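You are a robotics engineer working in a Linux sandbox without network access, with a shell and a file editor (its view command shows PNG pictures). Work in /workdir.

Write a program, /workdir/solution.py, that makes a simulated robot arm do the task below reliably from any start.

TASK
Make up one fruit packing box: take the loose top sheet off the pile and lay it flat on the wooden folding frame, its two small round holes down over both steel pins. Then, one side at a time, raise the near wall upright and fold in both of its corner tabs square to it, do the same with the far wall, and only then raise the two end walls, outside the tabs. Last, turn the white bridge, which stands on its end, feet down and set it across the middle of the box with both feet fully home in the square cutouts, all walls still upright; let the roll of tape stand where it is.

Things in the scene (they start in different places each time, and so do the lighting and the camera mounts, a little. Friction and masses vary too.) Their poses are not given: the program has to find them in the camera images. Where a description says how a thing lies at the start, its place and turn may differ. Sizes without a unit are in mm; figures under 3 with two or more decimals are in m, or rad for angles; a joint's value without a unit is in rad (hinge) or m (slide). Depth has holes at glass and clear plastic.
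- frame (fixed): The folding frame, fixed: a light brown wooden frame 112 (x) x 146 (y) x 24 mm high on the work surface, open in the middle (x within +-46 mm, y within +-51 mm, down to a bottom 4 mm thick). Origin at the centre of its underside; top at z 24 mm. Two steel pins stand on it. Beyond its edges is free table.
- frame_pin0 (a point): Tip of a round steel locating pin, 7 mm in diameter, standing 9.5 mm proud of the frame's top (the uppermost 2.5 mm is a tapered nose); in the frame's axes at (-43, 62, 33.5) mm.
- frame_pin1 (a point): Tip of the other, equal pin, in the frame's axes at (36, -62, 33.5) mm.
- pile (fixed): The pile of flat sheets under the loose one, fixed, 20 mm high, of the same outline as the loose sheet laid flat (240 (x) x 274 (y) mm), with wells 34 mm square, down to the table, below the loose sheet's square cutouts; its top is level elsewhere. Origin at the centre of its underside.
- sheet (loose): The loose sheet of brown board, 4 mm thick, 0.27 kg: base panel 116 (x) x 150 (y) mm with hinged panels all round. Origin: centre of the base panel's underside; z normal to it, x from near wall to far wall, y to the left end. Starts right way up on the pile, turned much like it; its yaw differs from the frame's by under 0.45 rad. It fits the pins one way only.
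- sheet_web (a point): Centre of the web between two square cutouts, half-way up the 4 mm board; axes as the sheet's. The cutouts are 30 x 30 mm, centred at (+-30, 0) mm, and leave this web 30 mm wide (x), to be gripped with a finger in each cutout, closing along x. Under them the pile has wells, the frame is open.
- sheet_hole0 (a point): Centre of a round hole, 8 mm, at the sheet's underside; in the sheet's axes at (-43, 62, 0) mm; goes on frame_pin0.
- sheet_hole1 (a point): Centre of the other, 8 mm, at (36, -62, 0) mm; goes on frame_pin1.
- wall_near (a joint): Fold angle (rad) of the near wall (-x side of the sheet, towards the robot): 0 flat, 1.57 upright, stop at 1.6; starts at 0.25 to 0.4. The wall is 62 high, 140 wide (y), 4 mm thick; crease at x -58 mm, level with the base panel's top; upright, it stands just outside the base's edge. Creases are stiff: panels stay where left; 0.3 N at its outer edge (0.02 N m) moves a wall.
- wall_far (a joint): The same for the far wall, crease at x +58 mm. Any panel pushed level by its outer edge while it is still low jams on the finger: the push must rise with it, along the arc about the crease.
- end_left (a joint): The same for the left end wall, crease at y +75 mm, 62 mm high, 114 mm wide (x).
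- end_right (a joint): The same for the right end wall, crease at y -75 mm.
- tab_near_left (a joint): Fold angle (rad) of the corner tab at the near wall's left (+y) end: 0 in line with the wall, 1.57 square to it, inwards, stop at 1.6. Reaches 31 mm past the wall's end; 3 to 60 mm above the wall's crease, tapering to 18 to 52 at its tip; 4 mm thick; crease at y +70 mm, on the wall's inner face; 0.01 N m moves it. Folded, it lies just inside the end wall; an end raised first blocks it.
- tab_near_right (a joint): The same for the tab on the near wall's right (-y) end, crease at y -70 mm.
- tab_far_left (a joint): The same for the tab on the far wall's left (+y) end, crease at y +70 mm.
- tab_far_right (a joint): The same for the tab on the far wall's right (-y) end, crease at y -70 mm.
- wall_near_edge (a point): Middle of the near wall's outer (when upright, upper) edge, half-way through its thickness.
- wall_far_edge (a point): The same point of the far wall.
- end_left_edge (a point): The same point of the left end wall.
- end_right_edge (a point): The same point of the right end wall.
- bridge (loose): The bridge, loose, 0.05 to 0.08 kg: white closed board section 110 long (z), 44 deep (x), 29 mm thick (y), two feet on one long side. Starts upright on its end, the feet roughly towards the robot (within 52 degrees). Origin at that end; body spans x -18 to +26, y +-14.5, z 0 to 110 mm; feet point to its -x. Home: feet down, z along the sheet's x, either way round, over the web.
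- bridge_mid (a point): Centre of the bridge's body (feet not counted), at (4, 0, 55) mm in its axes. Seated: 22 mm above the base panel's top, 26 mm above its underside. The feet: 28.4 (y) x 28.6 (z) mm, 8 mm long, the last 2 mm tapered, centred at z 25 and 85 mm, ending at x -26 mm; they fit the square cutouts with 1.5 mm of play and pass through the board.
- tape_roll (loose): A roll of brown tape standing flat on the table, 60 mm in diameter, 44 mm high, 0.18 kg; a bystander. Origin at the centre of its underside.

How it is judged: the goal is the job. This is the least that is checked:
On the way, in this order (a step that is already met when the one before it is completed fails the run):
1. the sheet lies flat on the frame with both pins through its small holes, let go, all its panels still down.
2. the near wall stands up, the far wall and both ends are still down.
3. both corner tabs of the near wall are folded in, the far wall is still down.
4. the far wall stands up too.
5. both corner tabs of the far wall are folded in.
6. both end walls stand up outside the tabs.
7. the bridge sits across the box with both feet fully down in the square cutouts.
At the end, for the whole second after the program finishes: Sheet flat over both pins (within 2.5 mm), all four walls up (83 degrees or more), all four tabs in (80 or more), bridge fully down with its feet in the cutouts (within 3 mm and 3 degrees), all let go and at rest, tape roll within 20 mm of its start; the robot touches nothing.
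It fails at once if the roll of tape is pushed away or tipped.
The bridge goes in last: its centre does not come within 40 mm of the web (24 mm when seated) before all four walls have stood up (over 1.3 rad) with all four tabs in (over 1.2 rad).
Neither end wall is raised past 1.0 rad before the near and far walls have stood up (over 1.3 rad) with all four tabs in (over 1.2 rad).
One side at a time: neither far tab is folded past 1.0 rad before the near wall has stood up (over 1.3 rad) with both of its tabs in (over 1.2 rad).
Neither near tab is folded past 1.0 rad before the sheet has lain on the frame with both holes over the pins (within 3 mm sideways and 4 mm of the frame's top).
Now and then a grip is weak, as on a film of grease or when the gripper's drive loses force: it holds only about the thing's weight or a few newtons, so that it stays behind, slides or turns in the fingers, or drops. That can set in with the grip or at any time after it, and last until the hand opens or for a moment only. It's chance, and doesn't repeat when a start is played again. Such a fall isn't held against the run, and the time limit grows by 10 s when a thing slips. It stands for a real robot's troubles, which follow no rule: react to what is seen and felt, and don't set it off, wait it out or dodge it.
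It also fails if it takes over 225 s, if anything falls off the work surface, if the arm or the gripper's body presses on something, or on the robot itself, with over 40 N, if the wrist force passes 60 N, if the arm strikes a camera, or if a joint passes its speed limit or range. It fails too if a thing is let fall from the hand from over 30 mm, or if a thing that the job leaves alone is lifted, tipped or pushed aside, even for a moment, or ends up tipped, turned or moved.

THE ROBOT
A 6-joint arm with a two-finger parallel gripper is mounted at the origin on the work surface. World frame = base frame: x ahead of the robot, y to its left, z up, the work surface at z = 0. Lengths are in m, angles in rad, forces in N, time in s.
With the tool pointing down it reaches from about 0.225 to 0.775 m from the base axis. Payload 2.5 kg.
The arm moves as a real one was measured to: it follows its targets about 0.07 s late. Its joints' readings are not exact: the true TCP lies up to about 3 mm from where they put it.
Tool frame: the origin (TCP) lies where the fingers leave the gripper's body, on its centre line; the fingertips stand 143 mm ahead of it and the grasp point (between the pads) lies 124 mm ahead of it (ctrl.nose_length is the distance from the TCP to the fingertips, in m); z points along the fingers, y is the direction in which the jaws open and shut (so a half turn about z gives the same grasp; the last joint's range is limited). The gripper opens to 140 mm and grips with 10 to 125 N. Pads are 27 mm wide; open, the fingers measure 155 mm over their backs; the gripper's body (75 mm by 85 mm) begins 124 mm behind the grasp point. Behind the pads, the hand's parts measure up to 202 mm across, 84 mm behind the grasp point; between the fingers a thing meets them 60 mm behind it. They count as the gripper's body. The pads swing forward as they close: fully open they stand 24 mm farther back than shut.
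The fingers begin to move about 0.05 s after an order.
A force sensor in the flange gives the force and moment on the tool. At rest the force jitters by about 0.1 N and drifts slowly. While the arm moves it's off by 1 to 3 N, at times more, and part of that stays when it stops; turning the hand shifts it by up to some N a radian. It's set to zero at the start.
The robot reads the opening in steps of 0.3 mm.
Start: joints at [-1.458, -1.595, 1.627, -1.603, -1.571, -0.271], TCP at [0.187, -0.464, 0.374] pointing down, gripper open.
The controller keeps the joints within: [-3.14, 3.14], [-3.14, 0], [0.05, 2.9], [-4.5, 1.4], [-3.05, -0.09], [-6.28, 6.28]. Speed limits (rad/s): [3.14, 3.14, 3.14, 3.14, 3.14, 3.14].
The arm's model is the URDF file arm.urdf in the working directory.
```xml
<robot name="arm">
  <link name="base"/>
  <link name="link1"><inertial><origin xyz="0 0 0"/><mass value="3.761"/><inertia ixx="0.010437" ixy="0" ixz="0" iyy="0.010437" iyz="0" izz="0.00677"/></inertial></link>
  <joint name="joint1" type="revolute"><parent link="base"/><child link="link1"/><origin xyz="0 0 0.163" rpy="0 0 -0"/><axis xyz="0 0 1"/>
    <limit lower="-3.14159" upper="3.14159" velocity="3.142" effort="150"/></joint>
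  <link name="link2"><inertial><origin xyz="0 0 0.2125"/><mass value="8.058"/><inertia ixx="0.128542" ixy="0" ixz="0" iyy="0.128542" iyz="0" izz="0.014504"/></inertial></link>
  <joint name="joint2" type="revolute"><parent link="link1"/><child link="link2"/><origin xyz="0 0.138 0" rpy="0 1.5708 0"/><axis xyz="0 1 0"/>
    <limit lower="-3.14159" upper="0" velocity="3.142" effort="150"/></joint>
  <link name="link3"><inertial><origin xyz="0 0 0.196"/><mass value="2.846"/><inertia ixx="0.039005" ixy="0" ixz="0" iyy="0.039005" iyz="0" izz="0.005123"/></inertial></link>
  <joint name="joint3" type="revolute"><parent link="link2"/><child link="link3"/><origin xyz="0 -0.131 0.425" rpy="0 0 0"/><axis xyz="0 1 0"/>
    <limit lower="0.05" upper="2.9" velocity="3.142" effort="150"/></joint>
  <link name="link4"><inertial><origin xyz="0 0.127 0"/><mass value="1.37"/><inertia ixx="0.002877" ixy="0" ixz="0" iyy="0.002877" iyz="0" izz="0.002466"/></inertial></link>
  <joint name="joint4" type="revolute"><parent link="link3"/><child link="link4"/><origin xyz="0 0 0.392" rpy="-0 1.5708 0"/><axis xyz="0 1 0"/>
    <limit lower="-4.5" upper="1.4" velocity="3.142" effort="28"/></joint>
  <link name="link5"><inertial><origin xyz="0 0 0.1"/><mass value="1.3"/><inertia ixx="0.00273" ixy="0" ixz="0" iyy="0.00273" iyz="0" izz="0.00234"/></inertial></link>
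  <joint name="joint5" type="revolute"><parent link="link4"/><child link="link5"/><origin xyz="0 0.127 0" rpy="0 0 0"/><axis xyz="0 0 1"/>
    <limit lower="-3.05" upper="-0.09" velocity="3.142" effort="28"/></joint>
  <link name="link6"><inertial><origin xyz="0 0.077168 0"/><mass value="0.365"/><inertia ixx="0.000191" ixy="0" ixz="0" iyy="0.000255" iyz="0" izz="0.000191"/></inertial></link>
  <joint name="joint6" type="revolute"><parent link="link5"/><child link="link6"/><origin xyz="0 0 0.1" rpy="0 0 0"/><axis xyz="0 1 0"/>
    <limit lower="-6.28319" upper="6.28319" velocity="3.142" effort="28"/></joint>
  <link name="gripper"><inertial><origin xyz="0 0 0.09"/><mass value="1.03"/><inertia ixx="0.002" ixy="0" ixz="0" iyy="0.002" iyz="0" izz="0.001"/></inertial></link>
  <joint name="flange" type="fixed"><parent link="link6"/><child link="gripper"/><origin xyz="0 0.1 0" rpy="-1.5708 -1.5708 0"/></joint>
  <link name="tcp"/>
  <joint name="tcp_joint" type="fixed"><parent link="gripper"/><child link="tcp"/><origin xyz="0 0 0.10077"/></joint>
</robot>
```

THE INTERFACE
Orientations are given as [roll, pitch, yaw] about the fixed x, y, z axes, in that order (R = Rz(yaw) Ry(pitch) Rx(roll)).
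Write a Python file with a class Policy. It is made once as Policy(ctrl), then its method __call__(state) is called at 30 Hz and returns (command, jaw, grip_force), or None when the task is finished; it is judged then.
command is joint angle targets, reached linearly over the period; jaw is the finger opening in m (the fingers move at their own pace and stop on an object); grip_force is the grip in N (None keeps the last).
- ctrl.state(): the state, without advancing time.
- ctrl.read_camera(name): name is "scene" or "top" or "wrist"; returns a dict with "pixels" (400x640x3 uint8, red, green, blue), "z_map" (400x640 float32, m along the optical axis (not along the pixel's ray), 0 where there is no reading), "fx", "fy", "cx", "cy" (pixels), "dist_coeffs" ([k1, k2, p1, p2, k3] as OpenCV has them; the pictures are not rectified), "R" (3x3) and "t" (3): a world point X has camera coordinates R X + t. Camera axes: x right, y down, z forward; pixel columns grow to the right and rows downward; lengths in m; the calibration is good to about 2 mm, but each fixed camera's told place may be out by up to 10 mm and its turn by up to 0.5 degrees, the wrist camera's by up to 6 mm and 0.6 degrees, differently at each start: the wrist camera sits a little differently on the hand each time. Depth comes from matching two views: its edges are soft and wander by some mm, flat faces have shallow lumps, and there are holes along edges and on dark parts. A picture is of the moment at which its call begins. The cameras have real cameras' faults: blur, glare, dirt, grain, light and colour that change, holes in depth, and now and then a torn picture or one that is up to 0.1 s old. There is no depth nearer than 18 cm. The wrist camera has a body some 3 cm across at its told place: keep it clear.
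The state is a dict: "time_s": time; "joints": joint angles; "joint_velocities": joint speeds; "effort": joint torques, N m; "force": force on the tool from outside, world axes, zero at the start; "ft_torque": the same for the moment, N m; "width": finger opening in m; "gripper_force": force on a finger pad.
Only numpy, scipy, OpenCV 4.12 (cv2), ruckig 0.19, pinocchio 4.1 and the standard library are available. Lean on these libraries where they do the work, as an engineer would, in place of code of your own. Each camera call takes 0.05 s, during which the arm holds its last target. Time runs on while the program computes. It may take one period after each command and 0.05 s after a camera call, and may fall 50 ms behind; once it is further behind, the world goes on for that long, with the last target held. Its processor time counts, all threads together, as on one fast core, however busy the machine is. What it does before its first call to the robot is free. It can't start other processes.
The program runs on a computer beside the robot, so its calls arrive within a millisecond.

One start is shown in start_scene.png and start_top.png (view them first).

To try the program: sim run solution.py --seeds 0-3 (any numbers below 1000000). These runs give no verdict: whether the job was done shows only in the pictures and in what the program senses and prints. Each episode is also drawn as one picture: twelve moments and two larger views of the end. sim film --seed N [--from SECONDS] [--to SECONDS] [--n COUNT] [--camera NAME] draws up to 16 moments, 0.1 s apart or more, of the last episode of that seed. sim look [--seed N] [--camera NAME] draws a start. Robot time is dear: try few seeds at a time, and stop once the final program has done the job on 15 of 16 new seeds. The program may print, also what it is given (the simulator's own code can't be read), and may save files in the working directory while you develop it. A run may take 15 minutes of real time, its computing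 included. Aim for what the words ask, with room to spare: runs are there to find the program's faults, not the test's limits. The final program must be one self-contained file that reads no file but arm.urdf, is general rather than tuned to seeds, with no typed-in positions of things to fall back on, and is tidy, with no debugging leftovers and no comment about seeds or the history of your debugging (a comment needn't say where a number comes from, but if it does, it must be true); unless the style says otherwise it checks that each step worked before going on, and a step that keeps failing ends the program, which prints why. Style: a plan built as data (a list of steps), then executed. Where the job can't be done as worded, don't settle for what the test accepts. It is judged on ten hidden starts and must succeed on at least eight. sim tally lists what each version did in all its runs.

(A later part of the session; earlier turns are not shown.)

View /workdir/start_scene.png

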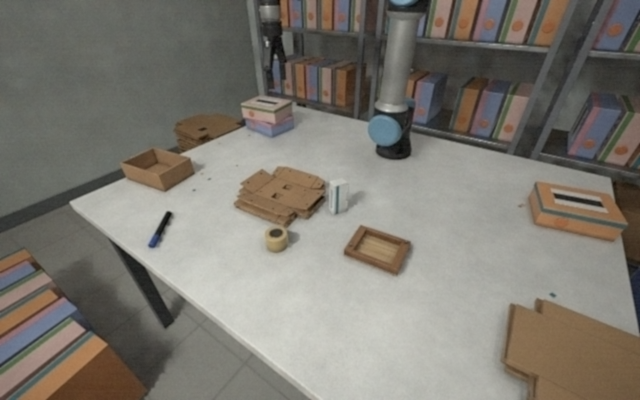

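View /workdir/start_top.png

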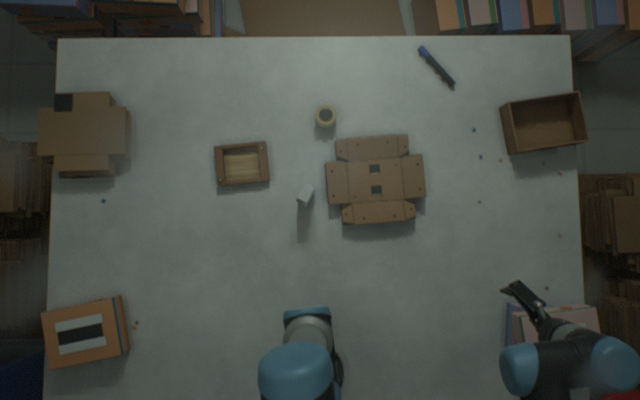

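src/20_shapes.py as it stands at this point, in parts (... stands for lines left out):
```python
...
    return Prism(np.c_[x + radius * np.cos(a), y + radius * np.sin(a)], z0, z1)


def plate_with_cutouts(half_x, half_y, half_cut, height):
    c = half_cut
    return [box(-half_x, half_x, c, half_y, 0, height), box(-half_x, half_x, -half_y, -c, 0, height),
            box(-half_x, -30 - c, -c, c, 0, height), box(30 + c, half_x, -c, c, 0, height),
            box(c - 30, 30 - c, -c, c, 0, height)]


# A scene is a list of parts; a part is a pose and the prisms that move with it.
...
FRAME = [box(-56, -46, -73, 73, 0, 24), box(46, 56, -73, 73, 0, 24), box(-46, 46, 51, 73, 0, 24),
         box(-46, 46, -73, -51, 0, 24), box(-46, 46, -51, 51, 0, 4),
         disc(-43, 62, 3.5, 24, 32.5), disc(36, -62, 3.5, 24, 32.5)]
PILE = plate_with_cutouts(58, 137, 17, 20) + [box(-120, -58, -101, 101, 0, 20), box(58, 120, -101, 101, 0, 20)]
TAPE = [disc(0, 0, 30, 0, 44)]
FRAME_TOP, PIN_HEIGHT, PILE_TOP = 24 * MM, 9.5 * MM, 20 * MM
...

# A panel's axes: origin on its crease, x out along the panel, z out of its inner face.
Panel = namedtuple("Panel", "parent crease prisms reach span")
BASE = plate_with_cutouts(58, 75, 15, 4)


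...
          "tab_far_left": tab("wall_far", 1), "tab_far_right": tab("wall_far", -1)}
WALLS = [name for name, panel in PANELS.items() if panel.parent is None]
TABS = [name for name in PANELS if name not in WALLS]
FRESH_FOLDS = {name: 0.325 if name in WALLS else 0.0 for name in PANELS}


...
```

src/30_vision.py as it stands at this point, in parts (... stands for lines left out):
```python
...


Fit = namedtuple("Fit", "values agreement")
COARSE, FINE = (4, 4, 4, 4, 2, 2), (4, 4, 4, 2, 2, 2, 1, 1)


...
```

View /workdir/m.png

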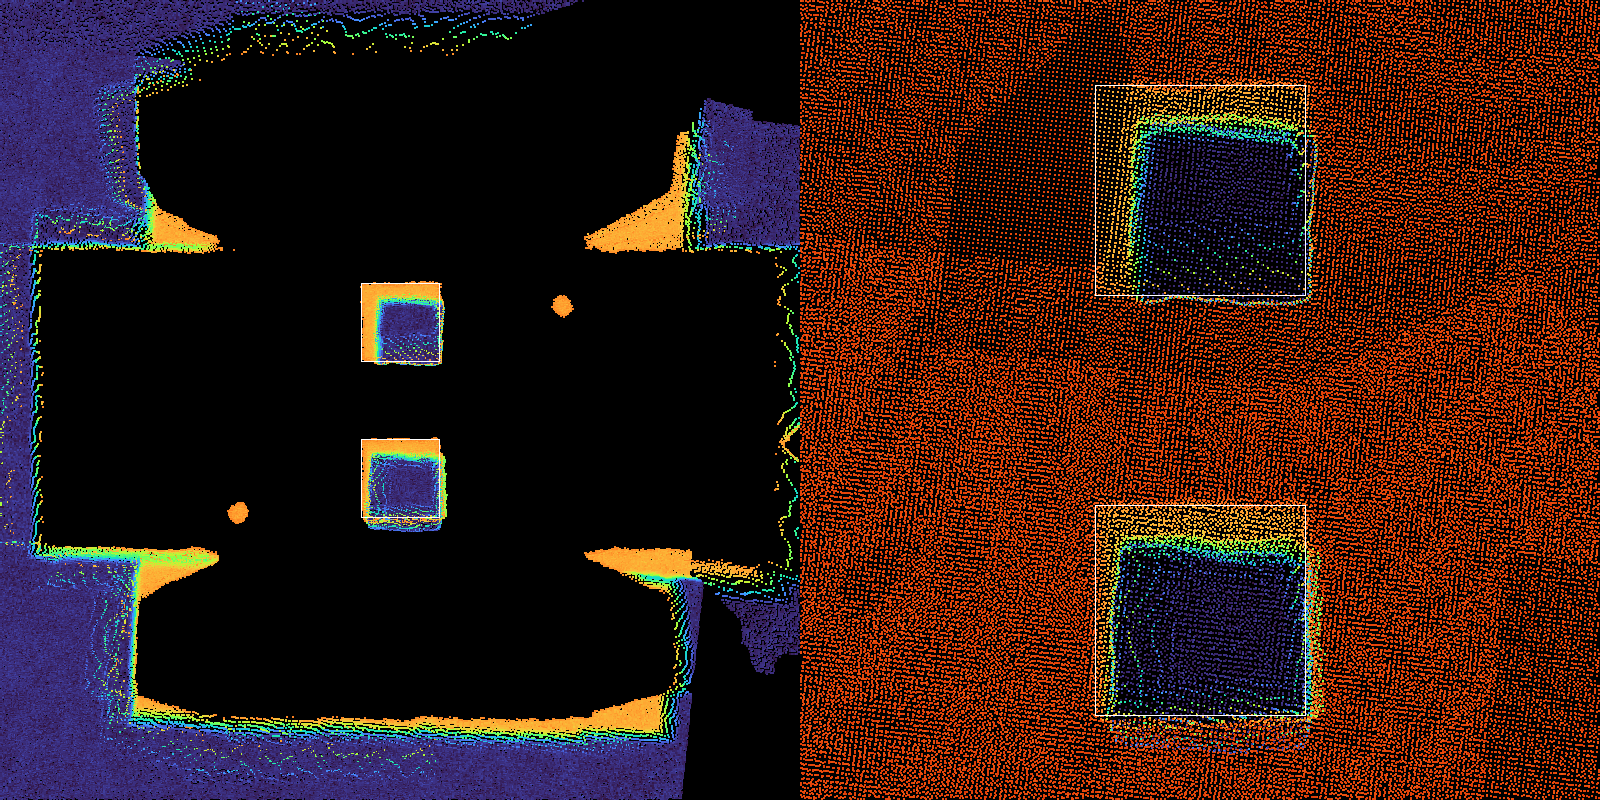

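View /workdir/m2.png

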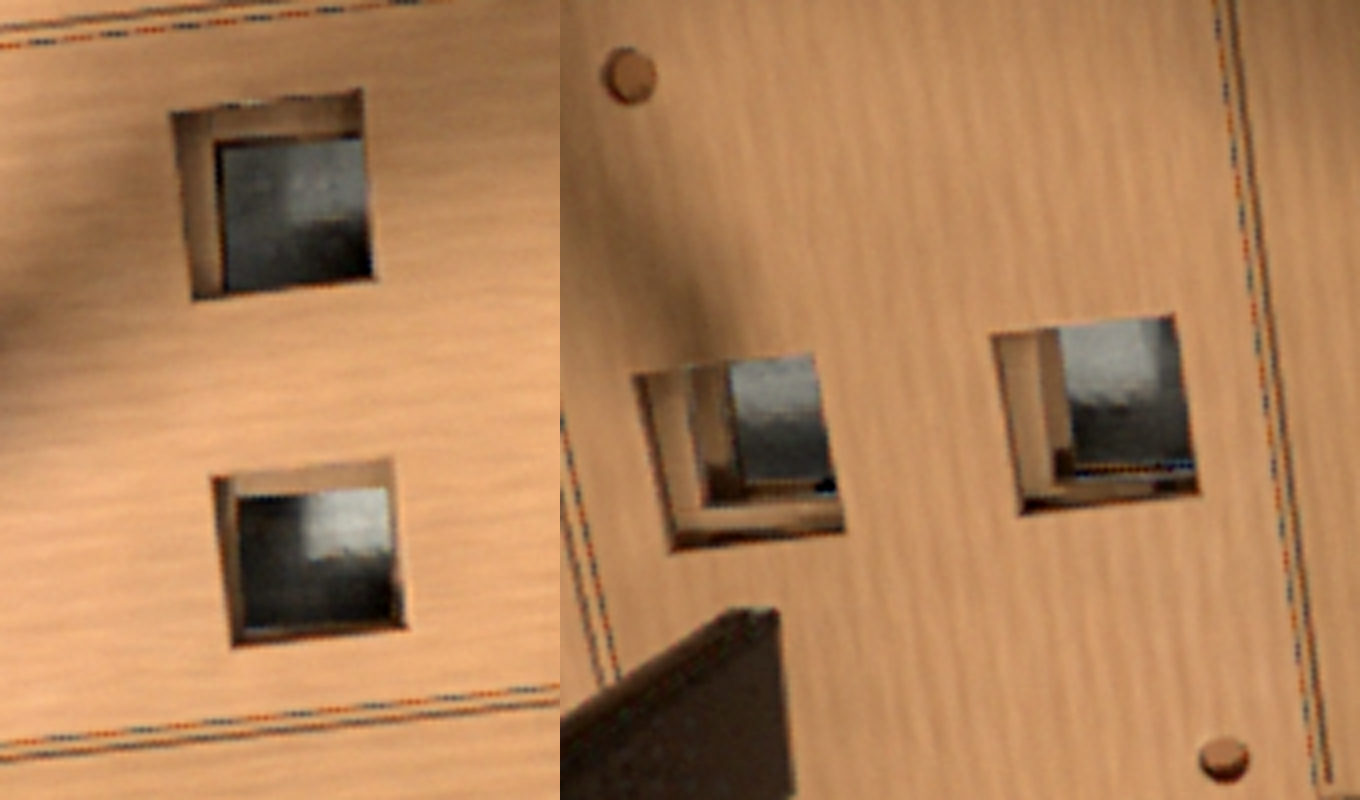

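```bash
cd /workdir; python3 - <<'E'
s=open('src/20_shapes.py').read()
s=s.replace('''def plate_with_cutouts(half_x, half_y, half_cut, height):
    c = half_cut
    return [box(-half_x, half_x, c, half_y, 0, height), box(-half_x, half_x, -half_y, -c, 0, height),
            box(-half_x, -30 - c, -c, c, 0, height), box(30 + c, half_x, -c, c, 0, height),
            box(c - 30, 30 - c, -c, c, 0, height)]
''','''def pierced(x0, x1, y0, y1, height, x, y, half):
    """A plate with a square hole centred at (x, y)."""
    return [box(x0, x1, y + half, y1, 0, height), box(x0, x1, y0, y - half, 0, height),
            box(x0, x - half, y - half, y + half, 0, height), box(x + half, x1, y - half, y + half, 0, height)]


def cutout_strip(half, height):
    """The middle strip of a sheet or of the pile: all but its two square holes."""
    return [box(x0, x1, -half, half, 0, height) for x0, x1 in ((-58, -30 - half), (half - 30, 30 - half), (30 + half, 58))]
''')
s=s.replace('''PILE = plate_with_cutouts(58, 137, 17, 20) + [box(-120, -58, -101, 101, 0, 20), box(58, 120, -101, 101, 0, 20)]''','''PILE = cutout_strip(17, 20) + [box(-58, 58, 17, 137, 0, 20), box(-58, 58, -137, -17, 0, 20),
                               box(-120, -58, -101, 101, 0, 20), box(58, 120, -101, 101, 0, 20)]''')
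s=s.replace("BASE = plate_with_cutouts(58, 75, 15, 4)","BASE = cutout_strip(15, 4) + pierced(-58, 58, 15, 75, 4, -43, 62, 3.6) + pierced(-58, 58, -75, -15, 4, 36, -62, 3.6)")
s=s.replace("FRESH_FOLDS = {name: 0.325","FRESH_FOLDS = {name: 0.3")
open('src/20_shapes.py','w').write(s)
s=open('src/30_vision.py').read()
s=s.replace("COARSE, FINE = (4, 4, 4, 4, 2, 2), (4, 4, 4, 2, 2, 2, 1, 1)","COARSE, FINE = (4,) * 8 + (2,) * 2, (4,) * 8 + (2,) * 6 + (1,) * 3")
open('src/30_vision.py','w').write(s)
E
cat > src/40_robot.py <<'E'
# ---------------------------------------------------------------- the arm and the hand

JOINT_LOW = np.array([-3.0, -3.0, 0.35, -4.35, -2.85, -6.1])
JOINT_HIGH = np.array([3.0, -0.1, 2.75, 1.25, -0.3, 6.1])
NOSE = 143.1 * MM
PAD_HALF_WIDTH, PAD_THICKNESS = 13.5 * MM, 7.5 * MM
JAW_OPEN = 0.14
POINT_DOWN = turn(x=np.pi)
CRASH_FORCE = 22.0


def tip_reach(jaw):
    """Distance from the TCP to the fingertips: the pads swing back as they open."""
    return NOSE - 0.1 + np.sqrt(0.1 ** 2 - max(jaw / 2 - 0.005, 0) ** 2)


def hand_at(tips, jaw=0.0):
    """TCP pose that puts the point between the fingertips at the given pose."""
    return tips @ shift(z=-tip_reach(jaw))


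def hand_spheres(jaw):
    """Rows (x, y, z, radius) in the tool's axes that cover the hand and its camera."""
    half, tip = jaw / 2 / MM, tip_reach(jaw) / MM
    knuckle = np.array([half + 30, tip - 62])
    outline = [(half + 3.75, tip - 3.75), (half + 3.75, tip - 28), (half + 9, tip - 32), (half + 9, tip - 56),
               knuckle, (62, 5)]
    rows = [(x, side * y, z, 4.5)
            for a, b in zip(outline, outline[1:]) for y, z in np.linspace(a, b, int(np.hypot(*np.subtract(a, b)) / 9) + 2)
            for side in (-1, 1) for x in np.array([-1, 0, 1]) * (9.5 if z > tip - 57 else 15)]
    rows += [(0, 0, z, 48) for z in (-35, -70, -105, -140)] + [(67, 18, -82, 30)]
    return np.array(rows) * MM


def pad_prisms(jaw):
    half, tip = jaw / 2 / MM, tip_reach(jaw) / MM
    return [box(-13.5, 13.5, y, y + 7.5, tip - 65, tip) for y in (half, -half - 7.5)]


class Arm:
    """Kinematics and clearances."""

    def __init__(self):
        self.model = pin.buildModelFromUrdf("arm.urdf")
        self.data = self.model.createData()
        self.tcp = self.model.getFrameId("tcp")

    def pose(self, joints):
        pin.framesForwardKinematics(self.model, self.data, joints)
        return self.data.oMf[self.tcp].homogeneous.copy()

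    def track(self, pose, joints):
        """Joints for the pose, near the given ones; None if out of reach or range."""
        joints, goal = joints.copy(), pin.SE3(pose)
        for _ in range(60):
            error = pin.log6(pin.SE3(self.pose(joints)).actInv(goal)).vector
            if np.abs(error).max() < 1e-6:
                return joints if (joints > JOINT_LOW).all() and (joints < JOINT_HIGH).all() else None
            jacobian = pin.computeFrameJacobian(self.model, self.data, joints, self.tcp)
            step = np.linalg.solve(jacobian.T @ jacobian + 1e-6 * np.eye(6), jacobian.T @ error)
            joints += step * min(1, 0.3 / np.abs(step).max())
        return None

    def solve(self, pose, near):
        """Elbow-up joints for the pose, the last joint as near as may be with a quarter turn to spare."""
        seed = np.array([np.arctan2(pose[1, 3], pose[0, 3]) - 0.25, -1.4, 1.8, -1.97, -np.pi / 2, 0])
        twist = (inv(self.pose(seed)) @ pose)[:2, :2]
        seed[5] = np.arctan2(twist[1, 0] - twist[0, 1], twist.trace())
        joints = self.track(pose, seed)
        if joints is not None:
            turns = [a for a in joints[5] + 2 * np.pi * np.arange(-1, 2) if abs(a) < 4.3]
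            joints[5] = min(turns, key=lambda a: abs(a - near[5]))
        return joints

    def clearance(self, joints, spheres, obstacles):
        """Least gap from the hand and the wrist to the obstacles, and from the hand to the forearm."""
        centres = apply(self.pose(joints), spheres[:, :3])
        elbow, wrist1, wrist2, wrist3 = (self.data.oMi[k].translation.copy() for k in (3, 4, 5, 6))
        forearm = np.linspace(elbow, wrist1, 9)
        own = (np.linalg.norm(centres[:, None] - forearm, axis=2).min(1) - spheres[:, 3]).min() - 0.045
        links = np.vstack([forearm[4:], wrist2, wrist3])
        radii = np.r_[spheres[:, 3], np.full(len(links), 0.065)]
        return min(own, (distance_to(obstacles, np.vstack([centres, links])) - radii).min())

    def path_clearance(self, poses, near, spheres, obstacles):
        """Least clearance along a chain of poses; negative if one is out of reach."""
        joints, least = self.solve(poses[0], near), np.inf
        for pose in poses:
            joints = None if joints is None else self.track(pose, joints)
            if joints is None:
                return -1.0
            least = min(least, self.clearance(joints, spheres, obstacles))
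        return least


def timed_shares(length, speed, acceleration):
    """Shares of a rest-to-rest move, one for each control period."""
    move = ruckig.InputParameter(1)
    move.current_position, move.target_position = [0.0], [max(length, 1e-6)]
    move.max_velocity, move.max_acceleration, move.max_jerk = [speed], [acceleration], [8 * acceleration]
    trajectory = ruckig.Trajectory(1)
    ruckig.Ruckig(1).calculate(move, trajectory)
    times = np.linspace(0, trajectory.duration, int(trajectory.duration / DT) + 2)[1:]
    return [trajectory.at_time(t)[0][0] / move.target_position[0] for t in times]


def pose_gap(a, b):
    """Distance between poses, a radian counting as 0.12 m."""
    step = as_six(inv(a) @ b)
    return max(np.linalg.norm(step[:3]), 0.12 * np.linalg.norm(step[3:]))


class Robot:
    """Moves and looks.  Methods that take time are generators of commands."""

    def __init__(self, ctrl):
        self.ctrl, self.arm = ctrl, Arm()
        self.state = ctrl.state()
        self.home = np.array(self.state["joints"], float)
        self.joints, self.jaw, self.grip = self.home.copy(), JAW_OPEN, 20.0
        self.held_width = self.lost_at = None
        self.rays, self.mount = {}, None

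    @property
    def pose(self):
        """The commanded TCP pose."""
        return self.arm.pose(self.joints)

    @property
    def sensed_pose(self):
        return self.arm.pose(np.array(self.state["joints"], float))

    def tick(self):
        yield self.joints, self.jaw, self.grip
        if self.held_width and self.lost_at is None and self.state["width"] < self.held_width - 6 * MM:
            self.lost_at = self.sensed_pose

    def wait(self, seconds):
        for _ in range(round(seconds / DT)):
            yield from self.tick()

    def set_jaw(self, jaw):
        """Move the fingers and wait until they have stopped."""
        self.jaw, widths = jaw, []
        while len(widths) < 90 and (len(widths) < 7 or np.ptp(widths[-4:]) > 0.4 * MM):
            if abs(self.state["width"] - jaw) < 0.6 * MM:
                break
            yield from self.tick()
            widths.append(self.state["width"])

    def grasp(self, width, force):
        self.grip = force
        yield from self.set_jaw(0.0)
        yield from self.wait(0.15)
        if abs(self.state["width"] - width) > 3 * MM:
            raise Setback(f"the fingers closed to {self.state['width'] / MM:.1f} mm, not {width / MM:.0f} mm")
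        self.held_width, self.lost_at = self.state["width"], None

    def release(self, jaw):
        self.held_width = None
        yield from self.set_jaw(jaw)
        yield from self.wait(0.15)

    def swing(self, joints, speed=1.6):
        """Straight move in joint space."""
        start = self.joints
        length = np.abs((joints - start) * (1.3, 1.3, 1.3, 1, 1, 0.7)).max()
        for share in timed_shares(length, speed, 2.2 * speed):
            self.joints = start + (joints - start) * share
            yield from self.tick()

    def step_to(self, pose):
        joints = self.arm.track(pose, self.joints)
        if joints is None or np.abs(joints - self.joints).max() > 2.8 * DT:
            raise Setback("a pose is out of reach")
        self.joints = joints
        yield from self.tick()

    def follow(self, poses, speed, limit=CRASH_FORCE):
        """Move through the poses in straight lines; stop and back off at a force over the limit."""
        poses = [self.pose] + list(poses)
        marks = np.cumsum([0] + [pose_gap(a, b) + 1e-9 for a, b in zip(poses, poses[1:])])
        rest_force, trail = np.array(self.state["force"]), []
        for share in timed_shares(marks[-1], speed, max(3.5 * speed, 0.15)):
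            place = np.interp(share * marks[-1], marks, np.arange(len(marks)))
            k = min(int(place), len(poses) - 2)
            trail.append(self.joints)
            yield from self.step_to(between(poses[k], poses[k + 1], place - k))
            if np.linalg.norm(self.state["force"] - rest_force) > limit:
                for self.joints in reversed(trail[-8:]):
                    yield from self.tick()
                raise Setback("the hand ran into something")

    def line(self, pose, speed=0.2):
        yield from self.follow([pose], speed)

    def lift(self, height, speed=0.2):
        yield from self.line(shift(z=height) @ self.pose, speed)

    def feel_down(self, depth, limit=4.0, speed=0.009):
        """Creep down by at most depth; on touching something stop there and return True."""
        yield from self.wait(0.2)
        start, forces = self.pose, []
        steps = int(depth / speed / DT) + 1
        for k in range(1, steps + 5):
            forces.append(self.state["force"][2])
            if forces[-1] - np.median(forces[-20:]) > limit or forces[-1] - forces[0] > limit + 3:
                yield from self.step_to(shift(z=-depth * min(max(k - 4, 0) / steps, 1)) @ start)
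                yield from self.wait(0.15)
                return True
            yield from self.step_to(shift(z=-depth * min(k / steps, 1)) @ start)
        return False

    def travel(self, pose, obstacles, jaw=None, load=np.zeros((0, 4)), speed=1.6):
        """Go to a pose in the open, over the obstacles if they are in the way.

        The load is spheres, as for the hand, that cover what it holds."""
        goal = self.arm.solve(pose, self.joints)
        if goal is None:
            raise Setback("a pose is out of reach")
        widths = {self.state["width"], self.state["width"] if jaw is None else jaw}
        spheres = np.vstack([hand_spheres(width) for width in widths] + [load])
        lowest = [apply(end, spheres[:, :3])[:, 2].min() for end in (self.pose, pose)]
        for height in (0, 0.09, 0.12, 0.15, 0.19, 0.23):
            ups = [shift(z=max(height - low, 0)) @ end for low, end in zip(lowest, (self.pose, pose))]
            a, b = self.arm.track(ups[0], self.joints), self.arm.track(ups[1], goal)
            if a is not None and b is not None and all(
                    self.arm.clearance(q, spheres, obstacles) > 12 * MM for q in np.linspace(a, b, 16)):
                break
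        else:
            raise Setback("no clear way for the arm")
        if height > lowest[0]:
            yield from self.line(ups[0])
        if jaw is not None:
            self.jaw = jaw
        yield from self.swing(b, speed)
        if jaw is not None:
            yield from self.set_jaw(jaw)
        if height > lowest[1]:
            yield from self.line(pose)

    def shoot(self, name, count):
        pictures = []
        for _ in range(count):
            pictures.append(self.ctrl.read_camera(name))
            yield from self.tick()
        if name not in self.rays:
            self.rays[name] = pixel_rays(pictures[0])
        return merge(pictures, self.rays[name])

    def look(self, count=3):
        """A wrist view from where the arm stands, with the hand masked out."""
        yield from self.wait(0.3)
        view = yield from self.shoot("wrist", count)
        hand = self.sensed_pose
        if self.mount is None:
            self.mount = inv(hand) @ view.pose
        view.pose = hand @ self.mount
        pads = view.render([(hand, pad_prisms(self.state["width"]))])[1] >= 0
        too_near = cv2.morphologyEx((view.depth == 0).astype(np.uint8), cv2.MORPH_OPEN, np.ones((17, 17), np.uint8))
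        view.depth[grow(pads, 12) | grow(too_near, 5)] = 0
        return view

    def look_at(self, point, yaw, distance, obstacles, ahead=0.02, aside=0.0, count=3):
        """Look down on a point from the given distance, the hand's x axis turned to yaw."""
        lens = flat(*point, yaw) @ shift(ahead, aside, distance) @ POINT_DOWN
        yield from self.travel(lens @ shift(*-self.mount[:3, 3]), obstacles, JAW_OPEN)
        return (yield from self.look(count))


E
cat > src/50_job.py <<'E'
# ---------------------------------------------------------------- the job

ORIGIN = np.eye(4)
WORK_CENTRE, WORK_RADIUS = np.array([0.5, 0.0]), 0.42      # what the arm reaches ahead of it
SHEET_GRIP, BRIDGE_GRIP = 50.0, 35.0
FINGER_DEPTH = 13 * MM                                     # fingertips below the sheet's underside
SEARCH_RING = [(0.0, 0.0)] + [(r * np.cos(a), r * np.sin(a)) for r, n in ((1.3 * MM, 4), (2.4 * MM, 6))
                              for a in np.pi / 2 + np.arange(n) * 2 * np.pi / n]


def wrap(angle):
    return (angle + np.pi) % (2 * np.pi) - np.pi


def spheres_over(parts):
    """Small spheres on the parts' corners and between them."""
    points = [apply(pose, (a + b) / 2) for pose, prisms in parts for prism in prisms
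              for a, b in itertools.combinations_with_replacement(prism.corners[::1 if len(prisms) < 4 else 3], 2)]
    points = np.unique(np.round(np.array(points) / 0.012), axis=0) * 0.012
    return np.c_[points, np.full(len(points), 6 * MM)]


class Job:
    """What is known of the things, and the actions and checks that the plan is made of."""

    def __init__(self, robot):
        self.robot, self.arm = robot, robot.arm
        self.frame = self.pile = self.sheet = self.tape = self.bridge = None
        self.folds = dict(FRESH_FOLDS)
        self.top_error = np.zeros(2)
        self.sheet_known = False

    def scene(self, *left_out):
        things = {"table": [(ORIGIN, TABLE)], "frame": [(self.frame, FRAME)], "pile": [(self.pile, PILE)],
                  "tape": [(self.tape, TAPE)], "bridge": [(self.bridge, BRIDGE)],
                  "sheet": sheet_parts(self.sheet, self.folds)}
        return [part for name, parts in things.items() if name not in left_out for part in parts]

    def nearest_yaw(self, yaw, period=np.pi):
        """Of the yaws a whole number of periods apart, the one that the hand is nearest to."""
        return yaw + period * np.round(wrap(yaw_of(self.robot.pose) - yaw) / period)

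    # -------- finding things

    def top_cloud(self):
        cloud = (yield from self.robot.shoot("top", 3)).cloud()
        cloud = levelled(cloud[np.linalg.norm(cloud[:, :2] - WORK_CENTRE, axis=1) < WORK_RADIUS + 0.15])
        cloud[:, :2] -= self.top_error
        return cloud

    def survey(self):
        """Rough places of all things, from the top camera."""
        yield from self.robot.look(1)
        cloud = yield from self.top_cloud()
        yaws = np.arange(-0.9, 0.91, 0.06)
        on_pile = shift(z=PILE_TOP)
        standing = BRIDGE_RESTS["end"]
        for name, parts, turns in (("pile", [(ORIGIN, PILE)] + sheet_parts(on_pile, self.folds), yaws),
                                   ("bridge", [(standing, BRIDGE)], np.arange(-1.2, 1.21, 0.15)),
                                   ("frame", [(ORIGIN, FRAME)], yaws), ("tape", [(ORIGIN, TAPE)], [0.0])):
            match = search(cloud, parts, turns, WORK_CENTRE, WORK_RADIUS)
            if match.score > 0.55:
                raise Setback(f"the top camera does not show the {name}")
            setattr(self, name, match.pose)
            cloud[distance_to([(match.pose @ pose, prisms) for pose, prisms in parts], cloud) < 8 * MM, 2] = 0
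        self.sheet, self.bridge = self.pile @ on_pile, self.bridge @ standing

    def calibrate(self):
        """Find the frame and the wrist camera's true place on the hand, from views all round the frame."""
        robot, rough, sightings = self.robot, self.frame, []
        for yaw, aside in ((-90, 0), (0, 0.06), (0, -0.06), (90, 0)):
            view = yield from robot.look_at(self.frame[:3, 3], yaw_of(self.frame) + yaw * DEG, 0.30, self.scene(),
                                            aside=aside, ahead=0.025)
            yaws = yaw_of(self.frame) + np.arange(-0.18, 0.19, 0.06)
            guess = search(levelled(view.cloud()), [(ORIGIN, FRAME)], yaws, self.frame[:2, 3], 0.04).pose
            pose, agreement = fit_pose(view, guess, lambda p: [(p, FRAME), (p, TABLE)], [], margin=50)
            if agreement < 0.9:
                raise Setback("the frame does not fit its picture")
            sightings.append((view.pose @ inv(robot.mount), inv(view.pose) @ pose))
            self.frame = flat(*pose[:2, 3], 0, yaw_of(pose))

        def frame_at(values):
            return self.frame @ nudge(np.r_[values[6:8], 0, values[8:]])

        def errors(values):
            mount = robot.mount @ nudge(values)
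            misses = [as_six(inv(frame_at(values)) @ hand @ mount @ seen) / ([0.2 * MM] * 3 + [0.1 * DEG] * 3)
                      for hand, seen in sightings]
            return np.r_[np.ravel(misses), values[:6] / ([5 * MM] * 3 + [0.5 * DEG] * 3)]

        result = least_squares(errors, np.zeros(11), x_scale=1e-3)
        if np.abs(result.fun).max() > 6:
            raise Setback("the views of the frame disagree")
        robot.mount, self.frame = robot.mount @ nudge(result.x), frame_at(result.x)
        self.top_error = rough[:2, 3] - self.frame[:2, 3]
        for name in ("pile", "sheet", "tape", "bridge"):
            setattr(self, name, shift(*-self.top_error) @ getattr(self, name))

    def find_tape(self):
        view = yield from self.robot.look_at(self.tape[:3, 3], yaw_of(self.robot.pose), 0.39, self.scene())
        match = search(levelled(view.cloud()), [(ORIGIN, TAPE)], [0.0], self.tape[:2, 3], 0.025)
        if match.score > 0.55:
            raise Setback("the tape roll is not where it was")
        self.tape = match.pose

    def find_bridge(self):
        """The bridge's pose, whichever face it rests on, near where it was last known."""
        point = np.r_[self.bridge[:2, 3], 0]
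        view = yield from self.robot.look_at(point, yaw_of(self.robot.pose), 0.39, self.scene())
        backdrop = self.scene("bridge")
        guesses = [self.bridge, shift(*point) @ turn(z=np.pi) @ shift(*-point) @ self.bridge]
        cloud = view.cloud()
        loose = cloud[(np.linalg.norm(cloud[:, :2] - point[:2], axis=1) < 0.2)]
        loose[distance_to(backdrop, loose) < 5 * MM, 2] = 0
        for rest in BRIDGE_RESTS.values():
            match = search(loose, [(rest, BRIDGE)], np.arange(0, np.pi, 0.13), point[:2], 0.1)
            guesses += [match.pose @ turn(z=half) @ rest for half in (0, np.pi) if match.score < 0.6]
        fits = [fit_pose(view, guess, lambda p: [(p, BRIDGE)], backdrop, strides=COARSE)[0] for guess in guesses]
        best = min(fits, key=lambda pose: mismatch(view, [(pose, BRIDGE)] + backdrop))
        pose, agreement = fit_pose(view, best, lambda p: [(p, BRIDGE)], backdrop)
        if agreement < 0.8:
            raise Setback("the bridge does not fit its picture")
        self.bridge = pose

    def fit_sheet(self, view, free_folds, backdrop, with_pile=False, **options):
        """Fit the sheet's pose and the named folds, and the pile under it if asked; returns the agreement."""
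        def unpack(values):
            folds = dict(self.folds, **{name: self.folds[name] + v for name, v in zip(free_folds, values[6:])})
            move = nudge(values)
            pile = self.pile
            if with_pile:
                pile = self.sheet @ move @ inv(self.sheet) @ pile @ flat(*values[-3:-1], 0, values[-1])
            return self.sheet @ move, folds, pile

        def model(values):
            sheet, folds, pile = unpack(values)
            return sheet_parts(sheet, folds) + ([(pile, PILE), (pile, TABLE)] if with_pile else [])

        spread = LOOSE + [0.1] * len(free_folds) + ([0.01, 0.01, 0.1] if with_pile else [])
        found = fit(view, model, spread, backdrop, **options)
        if found.agreement > 0.8:
            self.sheet, self.folds, self.pile = unpack(found.values)
        return found.agreement

    def view_sheet(self, distance=0.33):
        yaw = self.nearest_yaw(yaw_of(self.sheet) + np.pi / 2)
        return (yield from self.robot.look_at(self.sheet[:3, 3], yaw, distance, self.scene(), ahead=0.05))

    def find_sheet_on_pile(self):
        view = yield from self.view_sheet()
        for _ in range(2):
            if self.fit_sheet(view, list(PANELS), [], with_pile=True) < 0.8:
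                raise Setback("the sheet does not fit its picture")
        self.sheet_known = True

    # -------- the sheet

    def grip_pose(self, base, depth, jaw):
        """TCP pose with the fingertips depth below the middle of base, closing along its x."""
        side = self.nearest_yaw(yaw_of(base) + np.pi / 2) - yaw_of(base)
        return hand_at(base @ shift(z=-depth) @ turn(z=side) @ POINT_DOWN, jaw)

    def pick_sheet(self):
        robot, jaw = self.robot, WEB + 6 * MM
        yield from robot.travel(self.grip_pose(self.sheet, -40 * MM, jaw), self.scene(), jaw)
        yield from robot.line(self.grip_pose(self.sheet, -9 * MM, jaw), 0.1)
        on_pile = inv(self.pile) @ self.sheet
        touched = yield from robot.feel_down(15 * MM)
        depth = -(inv(self.sheet) @ robot.pose @ shift(z=tip_reach(jaw)))[2, 3]
        if np.linalg.norm(on_pile[:2, 3]) < 0.04 and abs(on_pile[2, 3] - PILE_TOP) < 3 * MM:
            # The fingers push the sheet square over the pile's wells, and can then go deep.
            wells = self.pile @ shift(z=PILE_TOP)
            if touched:
                depth -= 0.8 * MM
                yield from robot.lift(0.8 * MM, 0.02)
            yield from robot.line(self.grip_pose(wells, depth, jaw), 0.03)
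            self.sheet = wells
            touched = yield from robot.feel_down(FINGER_DEPTH - depth, speed=0.014)
        elif not touched:
            touched = yield from robot.feel_down(FINGER_DEPTH - depth)
        if touched:
            yield from robot.lift(0.8 * MM, 0.02)
        yield from robot.grasp(WEB, SHEET_GRIP)

    def held_sheet(self, in_hand):
        """The sheet's pose in the tool's axes, as the camera shows it now."""
        robot = self.robot
        view = yield from robot.look()
        hand = view.pose @ inv(robot.mount)
        self.sheet = hand @ in_hand
        if robot.lost_at is not None:
            self.sheet = robot.lost_at @ in_hand
            raise Setback("the sheet slipped out of the fingers")
        if self.fit_sheet(view, [], self.scene("sheet")) < 0.8:
            raise Setback("the sheet is not in the fingers as it should be")
        return inv(hand) @ self.sheet

    def seat(self, goal, in_hand, start, limit):
        """Lower the held thing from start above its goal until it is home, searching round if it is blocked."""
        robot = self.robot
        for offset in SEARCH_RING:
            home = goal @ shift(*offset) @ inv(in_hand)
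            yield from robot.line(shift(z=start) @ home, 0.06)
            yield from robot.feel_down(start + 1.5 * MM, limit)
            if robot.sensed_pose[2, 3] - home[2, 3] < 2.5 * MM:
                return
            yield from robot.lift(home[2, 3] + start - robot.pose[2, 3], 0.05)
            if robot.lost_at is not None:
                break
        raise Setback("it does not go home")

    def lay_sheet(self):
        robot = self.robot
        yield from self.pick_sheet()
        in_hand = inv(robot.pose) @ self.sheet
        yield from robot.lift(25 * MM, 0.1)
        in_hand = yield from self.held_sheet(in_hand)
        goal = self.frame @ shift(z=FRAME_TOP)
        load = spheres_over(sheet_parts(in_hand, self.folds))
        yield from robot.travel(shift(z=45 * MM) @ goal @ inv(in_hand), self.scene("sheet"), load=load, speed=1.1)
        in_hand = yield from self.held_sheet(in_hand)
        yield from self.seat(goal, in_hand, PIN_HEIGHT + 3 * MM, 5.0)
        self.sheet = goal
        yield from robot.release(WEB + 10 * MM)
        yield from robot.lift(50 * MM, 0.12)

    def check_sheet_laid(self):
        view = yield from self.view_sheet(0.30)
        if self.fit_sheet(view, list(PANELS), self.scene("sheet")) < 0.8:
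            raise Setback("the sheet does not fit its picture")
        self.require_sheet_seated()

    def require_sheet_seated(self):
        miss = inv(self.frame @ shift(z=FRAME_TOP)) @ self.sheet
        if np.linalg.norm(miss[:2, 3]) > 2.5 * MM or abs(miss[2, 3]) > 2 * MM or tilt_of(miss) > 1.5 * DEG:
            raise Setback("the sheet is not flat over both pins")

    # -------- folding

    def wall_stroke(self, name, goal, along, lean):
        """TCP poses that raise a wall with the side of the shut fingers, leaning outwards at first.

        The fingers keep to the arc of the wall's outer edge and slide up past it as they go,
        so that friction helps to lift the wall."""
        crease, start = crease_pose(self.sheet, self.folds, name) @ shift(y=along), self.folds[name]
        edge = [WALL_HEIGHT, 0, -BOARD]

        def pose(angle, overlap, gap):
            slant = min(lean, (np.pi / 2 - angle) / 2)
            contact = crease @ shift(*apply(turn(y=-angle), edge)) @ turn(y=slant)
            return hand_at(contact @ shift(PAD_HALF_WIDTH + gap, 0, -overlap) @ turn(y=np.pi))

        room = apply(crease @ turn(y=-start), edge)[2] - 8 * MM - 2 * PAD_HALF_WIDTH * np.sin(lean)
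        first = np.clip(room, 11 * MM, 26 * MM)
        stroke = [pose(start + (goal - start) * s, 10 * MM + (first - 10 * MM) * (1 - s) ** 2,
                       1.0 * MM * max(1 - 8 * s, 0)) for s in np.linspace(0, 1, 25)]
        return [pose(start, -30 * MM, 5 * MM), pose(start, first, 5 * MM)], stroke, \
               [pose(goal, 10 * MM, 3 * MM), pose(goal, -25 * MM, 5 * MM)]

    def tab_stroke(self, name, goal, radius, lean):
        """TCP poses that fold a tab in with a corner of the shut fingers, which turn with the tab."""
        crease, start = crease_pose(self.sheet, self.folds, name), self.folds[name]
        up = np.sign(crease[2, 1])

        def pose(angle, gap, height=0.0):
            panel = crease @ turn(y=-angle)
            contact = apply(panel, [radius, up * (height - 4 * MM), -BOARD - gap])
            hand = flat(*contact, np.arctan2(panel[1, 2], panel[0, 2])) @ turn(y=-lean) @ turn(z=-up * 12 * DEG)
            return hand_at(hand @ shift(-PAD_HALF_WIDTH, -up * PAD_THICKNESS) @ POINT_DOWN)

        stroke = [pose(angle, 0) for angle in np.linspace(start, goal, 19)]
        return [pose(start, 8 * MM, 60 * MM), pose(start, 8 * MM)], stroke, \
               [pose(goal, 4 * MM), pose(goal, 6 * MM, 60 * MM)]

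    def fold(self, name, goal):
        robot = self.robot
        if name in WALLS:
            strokes = [self.wall_stroke(name, goal, along * MM, lean * DEG)
                       for lean in (20, 10, 0) for along in (0, 20, -20, 42, -42)]
        else:
            strokes = [self.tab_stroke(name, goal, radius * MM, lean * DEG) for radius in (25, 18) for lean in (7, 0)]
        spheres, obstacles, rated = hand_spheres(0.0), self.scene("sheet", "table"), []
        for stroke in strokes:
            rated.append(self.arm.path_clearance(stroke[0] + stroke[1][::3] + stroke[2], robot.joints, spheres, obstacles))
            if rated[-1] > 10 * MM:
                break
        if max(rated) < 1 * MM:
            raise Setback(f"no room for the fingers at {name}")
        approach, stroke, leave = strokes[int(np.argmax(rated))]
        robot.grip = 40.0
        yield from robot.travel(approach[0], self.scene(), 0.0)
        yield from robot.line(approach[1], 0.12)
        yield from robot.line(stroke[0], 0.04)
        yield from robot.follow(stroke[1:], 0.055 if name in WALLS else 0.13, limit=12.0)
        yield from robot.wait(0.15)
        self.folds[name] = goal
        yield from robot.follow(leave, 0.12)

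    def check_fold(self, name, least):
        """Look at the panel's inner face from across the box and measure its angle."""
        panel = panel_pose(self.sheet, dict(self.folds, **{name: np.pi / 2}), name)
        middle = apply(panel, [np.mean(PANELS[name].reach), 0, 0])
        view = yield from self.robot.look_at(middle, np.arctan2(panel[1, 2], panel[0, 2]), 0.27, self.scene(),
                                             ahead=0.10, count=2)
        angle = measure_fold(view.cloud(), self.sheet, self.folds, name)
        if angle is None:
            raise Setback(f"{name} is not to be seen")
        self.folds[name] = angle
        if angle < least:
            raise Setback(f"{name} stands at only {angle / DEG:.0f} degrees")

    # -------- the bridge

    def bridge_grasp(self, closing, approach, floors):
        """TCP pose in the bridge's axes, and the width gripped.  Floors are the bridge's
        up directions at pick and at set-down: the fingertips keep clear of both."""
        width = 2 * np.abs(closing) @ BRIDGE_HALF
        across = np.cross(closing, approach)
        past_centre = [9 * MM, tip_reach(width) - 74 * MM - np.abs(approach) @ BRIDGE_HALF]
        past_centre += [(np.abs(up) @ BRIDGE_HALF - 5 * MM - PAD_HALF_WIDTH * abs(across @ up)) / -(approach @ up)
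                        for up in floors]
        tips = np.eye(4)
        tips[:3, :3] = np.c_[across, closing, approach]
        return hand_at(tips @ shift(z=min(past_centre)), width), width

    def bridge_up(self):
        """The bridge's own axis that points up."""
        up = self.bridge[2, :3]
        return np.sign(up) * (np.abs(up) == np.abs(up).max())

    def pick_path(self, grasp):
        hand = self.bridge @ grasp
        return [hand @ shift(z=-back) for back in (0.085, 0.04, 0)]

    def free_spots(self):
        """Places on the table within easy reach, the roomiest first."""
        spots = np.array([(r * np.cos(a), r * np.sin(a), 0.015) for r in np.arange(0.36, 0.63, 0.04)
                          for a in np.arange(-0.7, 0.71, 0.1)])
        room = distance_to(self.scene("bridge", "table"), spots)
        cost = np.linalg.norm(spots[:, :2] - self.bridge[:2, 3], axis=1) * 0.1 - np.minimum(room, 0.12)
        return [spots[k, :2] for k in np.argsort(cost)[:12] if room[k] > 0.075]

    def plan_bridge_move(self):
        """A grasp and a place to set the bridge down that bring it a quarter turn nearer to feet down,
        or, if there is no room for that, move it into the open as it lies."""
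        robot, up = self.robot, self.bridge_up()
        x, y, z = np.eye(3)
        options = [(new_up, np.cross(up, new_up), np.cos(slant) * up + np.sin(slant) * new_up)
                   for slant in np.array([45, 38, 30, 24]) * DEG for new_up in ([x, -x] if up[2] else [z])]
        options += [(up, axis, up) for axis in (y, z, x) if not axis @ up]
        obstacles = self.scene("bridge")
        for (new_up, closing, back), side in itertools.product(options, (1, -1)):
            grasp, width = self.bridge_grasp(side * closing, -back, (up, new_up))
            spheres = hand_spheres(width + 26 * MM)
            if self.arm.path_clearance(self.pick_path(grasp), robot.joints, spheres, obstacles[1:]) < 6 * MM:
                continue
            rest = np.eye(4)
            rest[:3, :3] = closing, np.cross(new_up, closing), new_up
            rest[2, 3] = np.abs(new_up) @ BRIDGE_HALF + 8 * MM * (new_up[2] > 0)
            rest = turn(z=-np.arctan2(*(rest[:2, :3] @ closing)[::-1])) @ rest
            carried = np.arctan2(*(self.bridge[:2, :3] @ closing)[::-1])
            if not new_up[2] > 0:
                carried = np.arctan2(*rest[:2, 2][::-1]) * -1 + np.pi
            for spot, swing in itertools.product(self.free_spots(), np.array([0, 1, -1, 2, -2, 3, -3]) * 30 * DEG):
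                place = flat(*spot, 0, carried + swing) @ rest
                path = [place @ grasp @ shift(z=-0.085), place @ grasp, shift(z=0.06) @ place @ grasp]
                if self.arm.path_clearance(path, robot.joints, spheres, obstacles[1:]) > 15 * MM:
                    return grasp, width, place
        raise Setback("no way to take the bridge")

    def pick_bridge(self, grasp, width, spare=26 * MM):
        robot, path = self.robot, self.pick_path(grasp)
        yield from robot.travel(path[0], self.scene(), min(width + spare, JAW_OPEN))
        yield from robot.follow(path[-1:], 0.09, limit=12.0)
        yield from robot.grasp(width, BRIDGE_GRIP)

    def held_bridge(self, in_hand):
        """The bridge's pose in the tool's axes, as the camera shows it now."""
        robot = self.robot
        view = yield from robot.look()
        hand = view.pose @ inv(robot.mount)
        if robot.lost_at is not None:
            self.bridge = robot.lost_at @ in_hand
            raise Setback("the bridge slipped out of the fingers")
        self.bridge, agreement = fit_pose(view, hand @ in_hand, lambda p: [(p, BRIDGE)], self.scene("bridge"))
        if agreement < 0.7:
            raise Setback("the bridge is not in the fingers as it should be")
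        return inv(hand) @ self.bridge

    def move_bridge(self):
        robot = self.robot
        grasp, width, place = self.plan_bridge_move()
        yield from self.pick_bridge(grasp, width)
        yield from robot.lift(25 * MM, 0.1)
        load = spheres_over([(inv(grasp), BRIDGE)])
        yield from robot.travel(shift(z=30 * MM) @ place @ grasp, self.scene("bridge"), load=load, speed=1.2)
        yield from robot.line(shift(z=9 * MM) @ place @ grasp, 0.06)
        yield from robot.feel_down(14 * MM)
        self.bridge = place
        yield from robot.release(min(width + 26 * MM, JAW_OPEN))
        yield from robot.line(robot.pose @ shift(z=-0.085), 0.15)

    def turn_bridge(self):
        for _ in range(4):
            yield from self.find_bridge()
            if self.bridge_up()[2] > 0:
                return
            yield from self.move_bridge()
        raise Setback("the bridge is still not on its feet")

    def view_box(self):
        yaw = self.nearest_yaw(yaw_of(self.sheet))
        return (yield from self.robot.look_at(self.sheet[:3, 3], yaw, 0.29, self.scene(), ahead=0.012))

    def set_bridge(self):
        robot = self.robot
        y, z = np.eye(3)[1:]
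        grasps = [self.bridge_grasp(side * y, -z, [z]) for side in (1, -1)]
        grasp, width = min(grasps, key=lambda g: abs(wrap(yaw_of(self.bridge @ g[0]) - yaw_of(robot.pose))))
        yield from self.pick_bridge(grasp, width)
        yield from robot.lift(25 * MM, 0.1)
        goals = [self.sheet @ BRIDGE_SEAT @ turn(z=half) for half in (0, np.pi)]
        goal = min(goals, key=lambda g: abs(wrap(yaw_of(g @ grasp) - yaw_of(self.sheet))))
        above = shift(z=WALL_HEIGHT + 30 * MM) @ goal
        yield from robot.travel(above @ grasp, self.scene("bridge"), load=spheres_over([(inv(grasp), BRIDGE)]), speed=1.2)
        in_hand = yield from self.held_bridge(inv(grasp))
        yield from robot.line(above @ inv(in_hand), 0.06)
        yield from robot.follow([shift(z=14 * MM) @ goal @ inv(in_hand)], 0.06, limit=8.0)
        in_hand = yield from self.held_bridge(in_hand)
        yield from self.seat(goal, in_hand, 11 * MM, 4.0)
        self.bridge = goal
        yield from robot.release(width + 16 * MM)
        yield from robot.lift(0.075, 0.15)

    def check_box(self):
        view = yield from self.view_box()
        if self.fit_sheet(view, list(PANELS), self.scene("sheet")) < 0.8:
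            raise Setback("the box does not fit its picture")
        self.require_sheet_seated()
        for name, angle in self.folds.items():
            if angle < 84 * DEG:
                raise Setback(f"{name} stands at only {angle / DEG:.0f} degrees")
        return view

    def check_bridge_home(self):
        view = yield from self.check_box()
        self.bridge, agreement = fit_pose(view, self.bridge, lambda p: [(p, BRIDGE)], self.scene("bridge"))
        miss = inv(self.sheet @ BRIDGE_SEAT) @ self.bridge
        if agreement < 0.8 or np.abs(miss[:3, 3]).max() > 2 * MM or tilt_of(miss) > 2 * DEG:
            raise Setback("the bridge is not home")


E
cat >> src/30_vision.py <<'E'
def mismatch(view, parts):
    """How badly a whole scene fits the view."""
    view = view.cut((slice(0, None), slice(0, None)), 2)
    return np.minimum(np.abs(view.render(parts)[0] - view.depth), 12 * MM)[view.depth > 0].mean()


E
cat > src/60_plan.py <<'E'
# ---------------------------------------------------------------- the plan

Step = namedtuple("Step", "title actions tries")


def fold_step(name, goal, least):
    return Step(f"fold {name}", [(Job.fold, name, goal * DEG), (Job.check_fold, name, least * DEG)], 3)


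PLAN = [
    Step("survey the table", [(Job.survey,)], 3),
    Step("find the frame and calibrate", [(Job.calibrate,)], 2),
    Step("find the tape and the bridge", [(Job.find_tape,), (Job.find_bridge,)], 2),
    Step("find the sheet", [(Job.find_sheet_on_pile,)], 3),
    Step("lay the sheet on the pins", [(Job.lay_sheet,), (Job.check_sheet_laid,)], 1),
    fold_step("wall_near", 88.5, 85.5),
    fold_step("tab_near_left", 89, 84),
    fold_step("tab_near_right", 89, 84),
    fold_step("wall_far", 88.5, 85.5),
    fold_step("tab_far_left", 89, 84),
    fold_step("tab_far_right", 89, 84),
    fold_step("end_right", 89, 85.5),
    fold_step("end_left", 89, 85.5),
    Step("check the box", [(Job.check_box,)], 2),
    Step("set the bridge", [(Job.turn_bridge,), (Job.set_bridge,), (Job.check_bridge_home,)], 1),
]


class Policy:
    def __init__(self, ctrl):
        self.robot = Robot(ctrl)
        self.job = Job(self.robot)
        self.commands = self.execute(PLAN)

    def __call__(self, state):
        self.robot.state = state
        return next(self.commands, None)

    def report(self, text):
        print(f"{self.robot.state['time_s']:6.1f} s  {text}")

    def execute(self, plan):
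        for step in plan:
            for attempt in range(1, step.tries + 1):
                try:
                    for action, *arguments in step.actions:
                        yield from action(self.job, *arguments)
                except Setback as why:
                    self.report(f"{step.title}, try {attempt}: {why}")
                else:
                    self.report(f"{step.title}: done")
                    break
            else:
                self.report(f"stopped: could not {step.title}")
                return
E
cat > dev/trace.py <<'E'


# ---- development tracing
import pickle as _pk, time as _tm
np.set_printoptions(precision=2,suppress=True,linewidth=200)
_LOG={'ticks':[],'views':[],'marks':[]}
_P=None
def _t(): return _P.robot.state['time_s']
def _six(p): return as_six(p)*[1e3,1e3,1e3,57.3,57.3,57.3]
def _wrapgen(cls,name,after=None):
    f=getattr(cls,name)
    def g(self,*a,**k):
        _LOG['marks'].append((_t(),name))
        r=yield from f(self,*a,**k)
        if after: after(self,r,*a,**k)
        return r
    setattr(cls,name,g)
    for st in PLAN:
        for i,ac in enumerate(st.actions):
            if ac[0] is f: st.actions[i]=(g,)+tuple(ac[1:])
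def _look(self,v,*a,**k):
    j=_P.job
    _LOG['views'].append(dict(t=_t(),depth=v.depth.copy(),pose=v.pose,lens=v.lens,mount=self.mount,know={n:getattr(j,n) for n in('frame','pile','sheet','tape','bridge')},folds=dict(j.folds)))
_wrapgen(Robot,'look',_look)
_wrapgen(Robot,'feel_down',lambda s,r,*a,**k:print('     feel',round(_t(),1),r,'tipz %.1f'%(1e3*(s.sensed_pose@shift(z=tip_reach(s.state['width'])))[2,3])))
_wrapgen(Robot,'grasp',lambda s,r,*a,**k:print('     grasp',round(_t(),1),s.state['width'],s.state['gripper_force']))
for _n in('release','follow','swing'): _wrapgen(Robot,_n)
_wrapgen(Job,'held_sheet',lambda s,r,i:print('     sheet in hand',round(_t(),1),r[:3,3]*1e3,_six(inv(i)@r)))
_wrapgen(Job,'held_bridge',lambda s,r,i:print('     bridge in hand',round(_t(),1),r[:3,3]*1e3,_six(inv(i)@r)))
_wrapgen(Job,'find_bridge',lambda s,r,*a:print('     bridge',s.bridge[:3,3]*1e3,s.bridge[2,:3]))
_wrapgen(Job,'find_sheet_on_pile',lambda s,r:print('     on pile',_six(s.pile),_six(inv(s.pile)@s.sheet),np.array(list(s.folds.values()))))
_wrapgen(Job,'check_fold',lambda s,r,n,l:print('     ',n,round(s.folds[n]/DEG,1)))
_wrapgen(Job,'check_sheet_laid',lambda s,r:print('     laid',_six(inv(s.frame)@s.sheet)))
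_wrapgen(Job,'check_box',lambda s,r,*a:print('     box',_six(inv(s.frame)@s.sheet),np.array(list(s.folds.values()))/DEG))
_wrapgen(Job,'check_bridge_home',lambda s,r:print('     home',_six(inv(s.sheet@BRIDGE_SEAT)@s.bridge)))
_ls=least_squares
def least_squares(f,*a,**k):
    r=_ls(f,*a,**k); print('     calib',r.x*1e3,'worst',np.abs(r.fun[:-6]).reshape(-1,6).max(0)); return r
_fit=fit
def fit(view,model,*a,**k):
    r=_fit(view,model,*a,**k)
    if 'strides' not in k: _LOG['marks'].append((_t(),'fit %.3f'%r.agreement))
    return r
_Policy=Policy
class Policy(_Policy):
    def __init__(s,c):
        global _P; _P=s; super().__init__(c)
    def __call__(s,st):
        try: r=super().__call__(st)
        except Exception:
            s.dump(); raise
        _LOG['ticks'].append(np.r_[st['time_s'],st['force'],st['ft_torque'],st['width'],st['gripper_force'],s.robot.sensed_pose[:3,3],s.robot.pose[:3,3]])
        if r is None: s.dump()
        return r
    def dump(s):
        _LOG['rays']=s.robot.rays['wrist']
        tag='%d_%d'%tuple(np.round(s.job.frame[:2,3]*1e3))
        print('     fits',' '.join(m[4:] for t,m in _LOG['marks'] if m[:3]=='fit'))
        print('     log',tag); _pk.dump(_LOG,open(f'data/log_{tag}.pkl','wb'))
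E
cat > build.sh <<'E'
cd /workdir; cat src/*.py > solution.py; cat solution.py dev/trace.py > dev/traced.py
E
sh build.sh; sim run dev/traced.py --seeds 0
```

```text
seed 0: ran (21.25 s, 2.5 s of it while the program computed)
  peaks (forces smoothed over 0.04 s; joint_speed as a share of its limit): {'wrist_N': 8.05, 'joint_speed': 0.72}
  printed:
       0.6 s  survey the table: done
         calib [-4.14 -3.5   2.05  2.33  6.75  3.51 -1.88  3.7  -2.56 -4.73 -4.16] worst [0.63 2.07 1.46 0.42 0.51 1.19]
       8.5 s  find the frame and calibrate: done
         bridge [454.89 -36.49  55.01] [-1.    0.01  0.01]
      11.7 s  find the tape and the bridge: done
         on pile [543.35 188.17  -0.1   -0.01  -0.31   4.1 ] [ 6.48  4.42 20.    0.   -0.    1.89] [ 0.26  0.36  0.28  0.38 -0.01  0.01  0.01  0.02]
      13.9 s  find the sheet: done
         feel 17.3 True tipz 21.0
         feel 19.6 False tipz 7.0
      19.9 s  lay the sheet on the pins, try 1: the fingers closed to 27.0 mm, not 30 mm
      19.9 s  stopped: could not lay the sheet on the pins
         fits 0.993 0.996 0.996 0.997 0.975 0.989 0.989
         log 554_-255
seed 0 drawn, picture: /workdir/pics/film_4_0.png
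1 run
```

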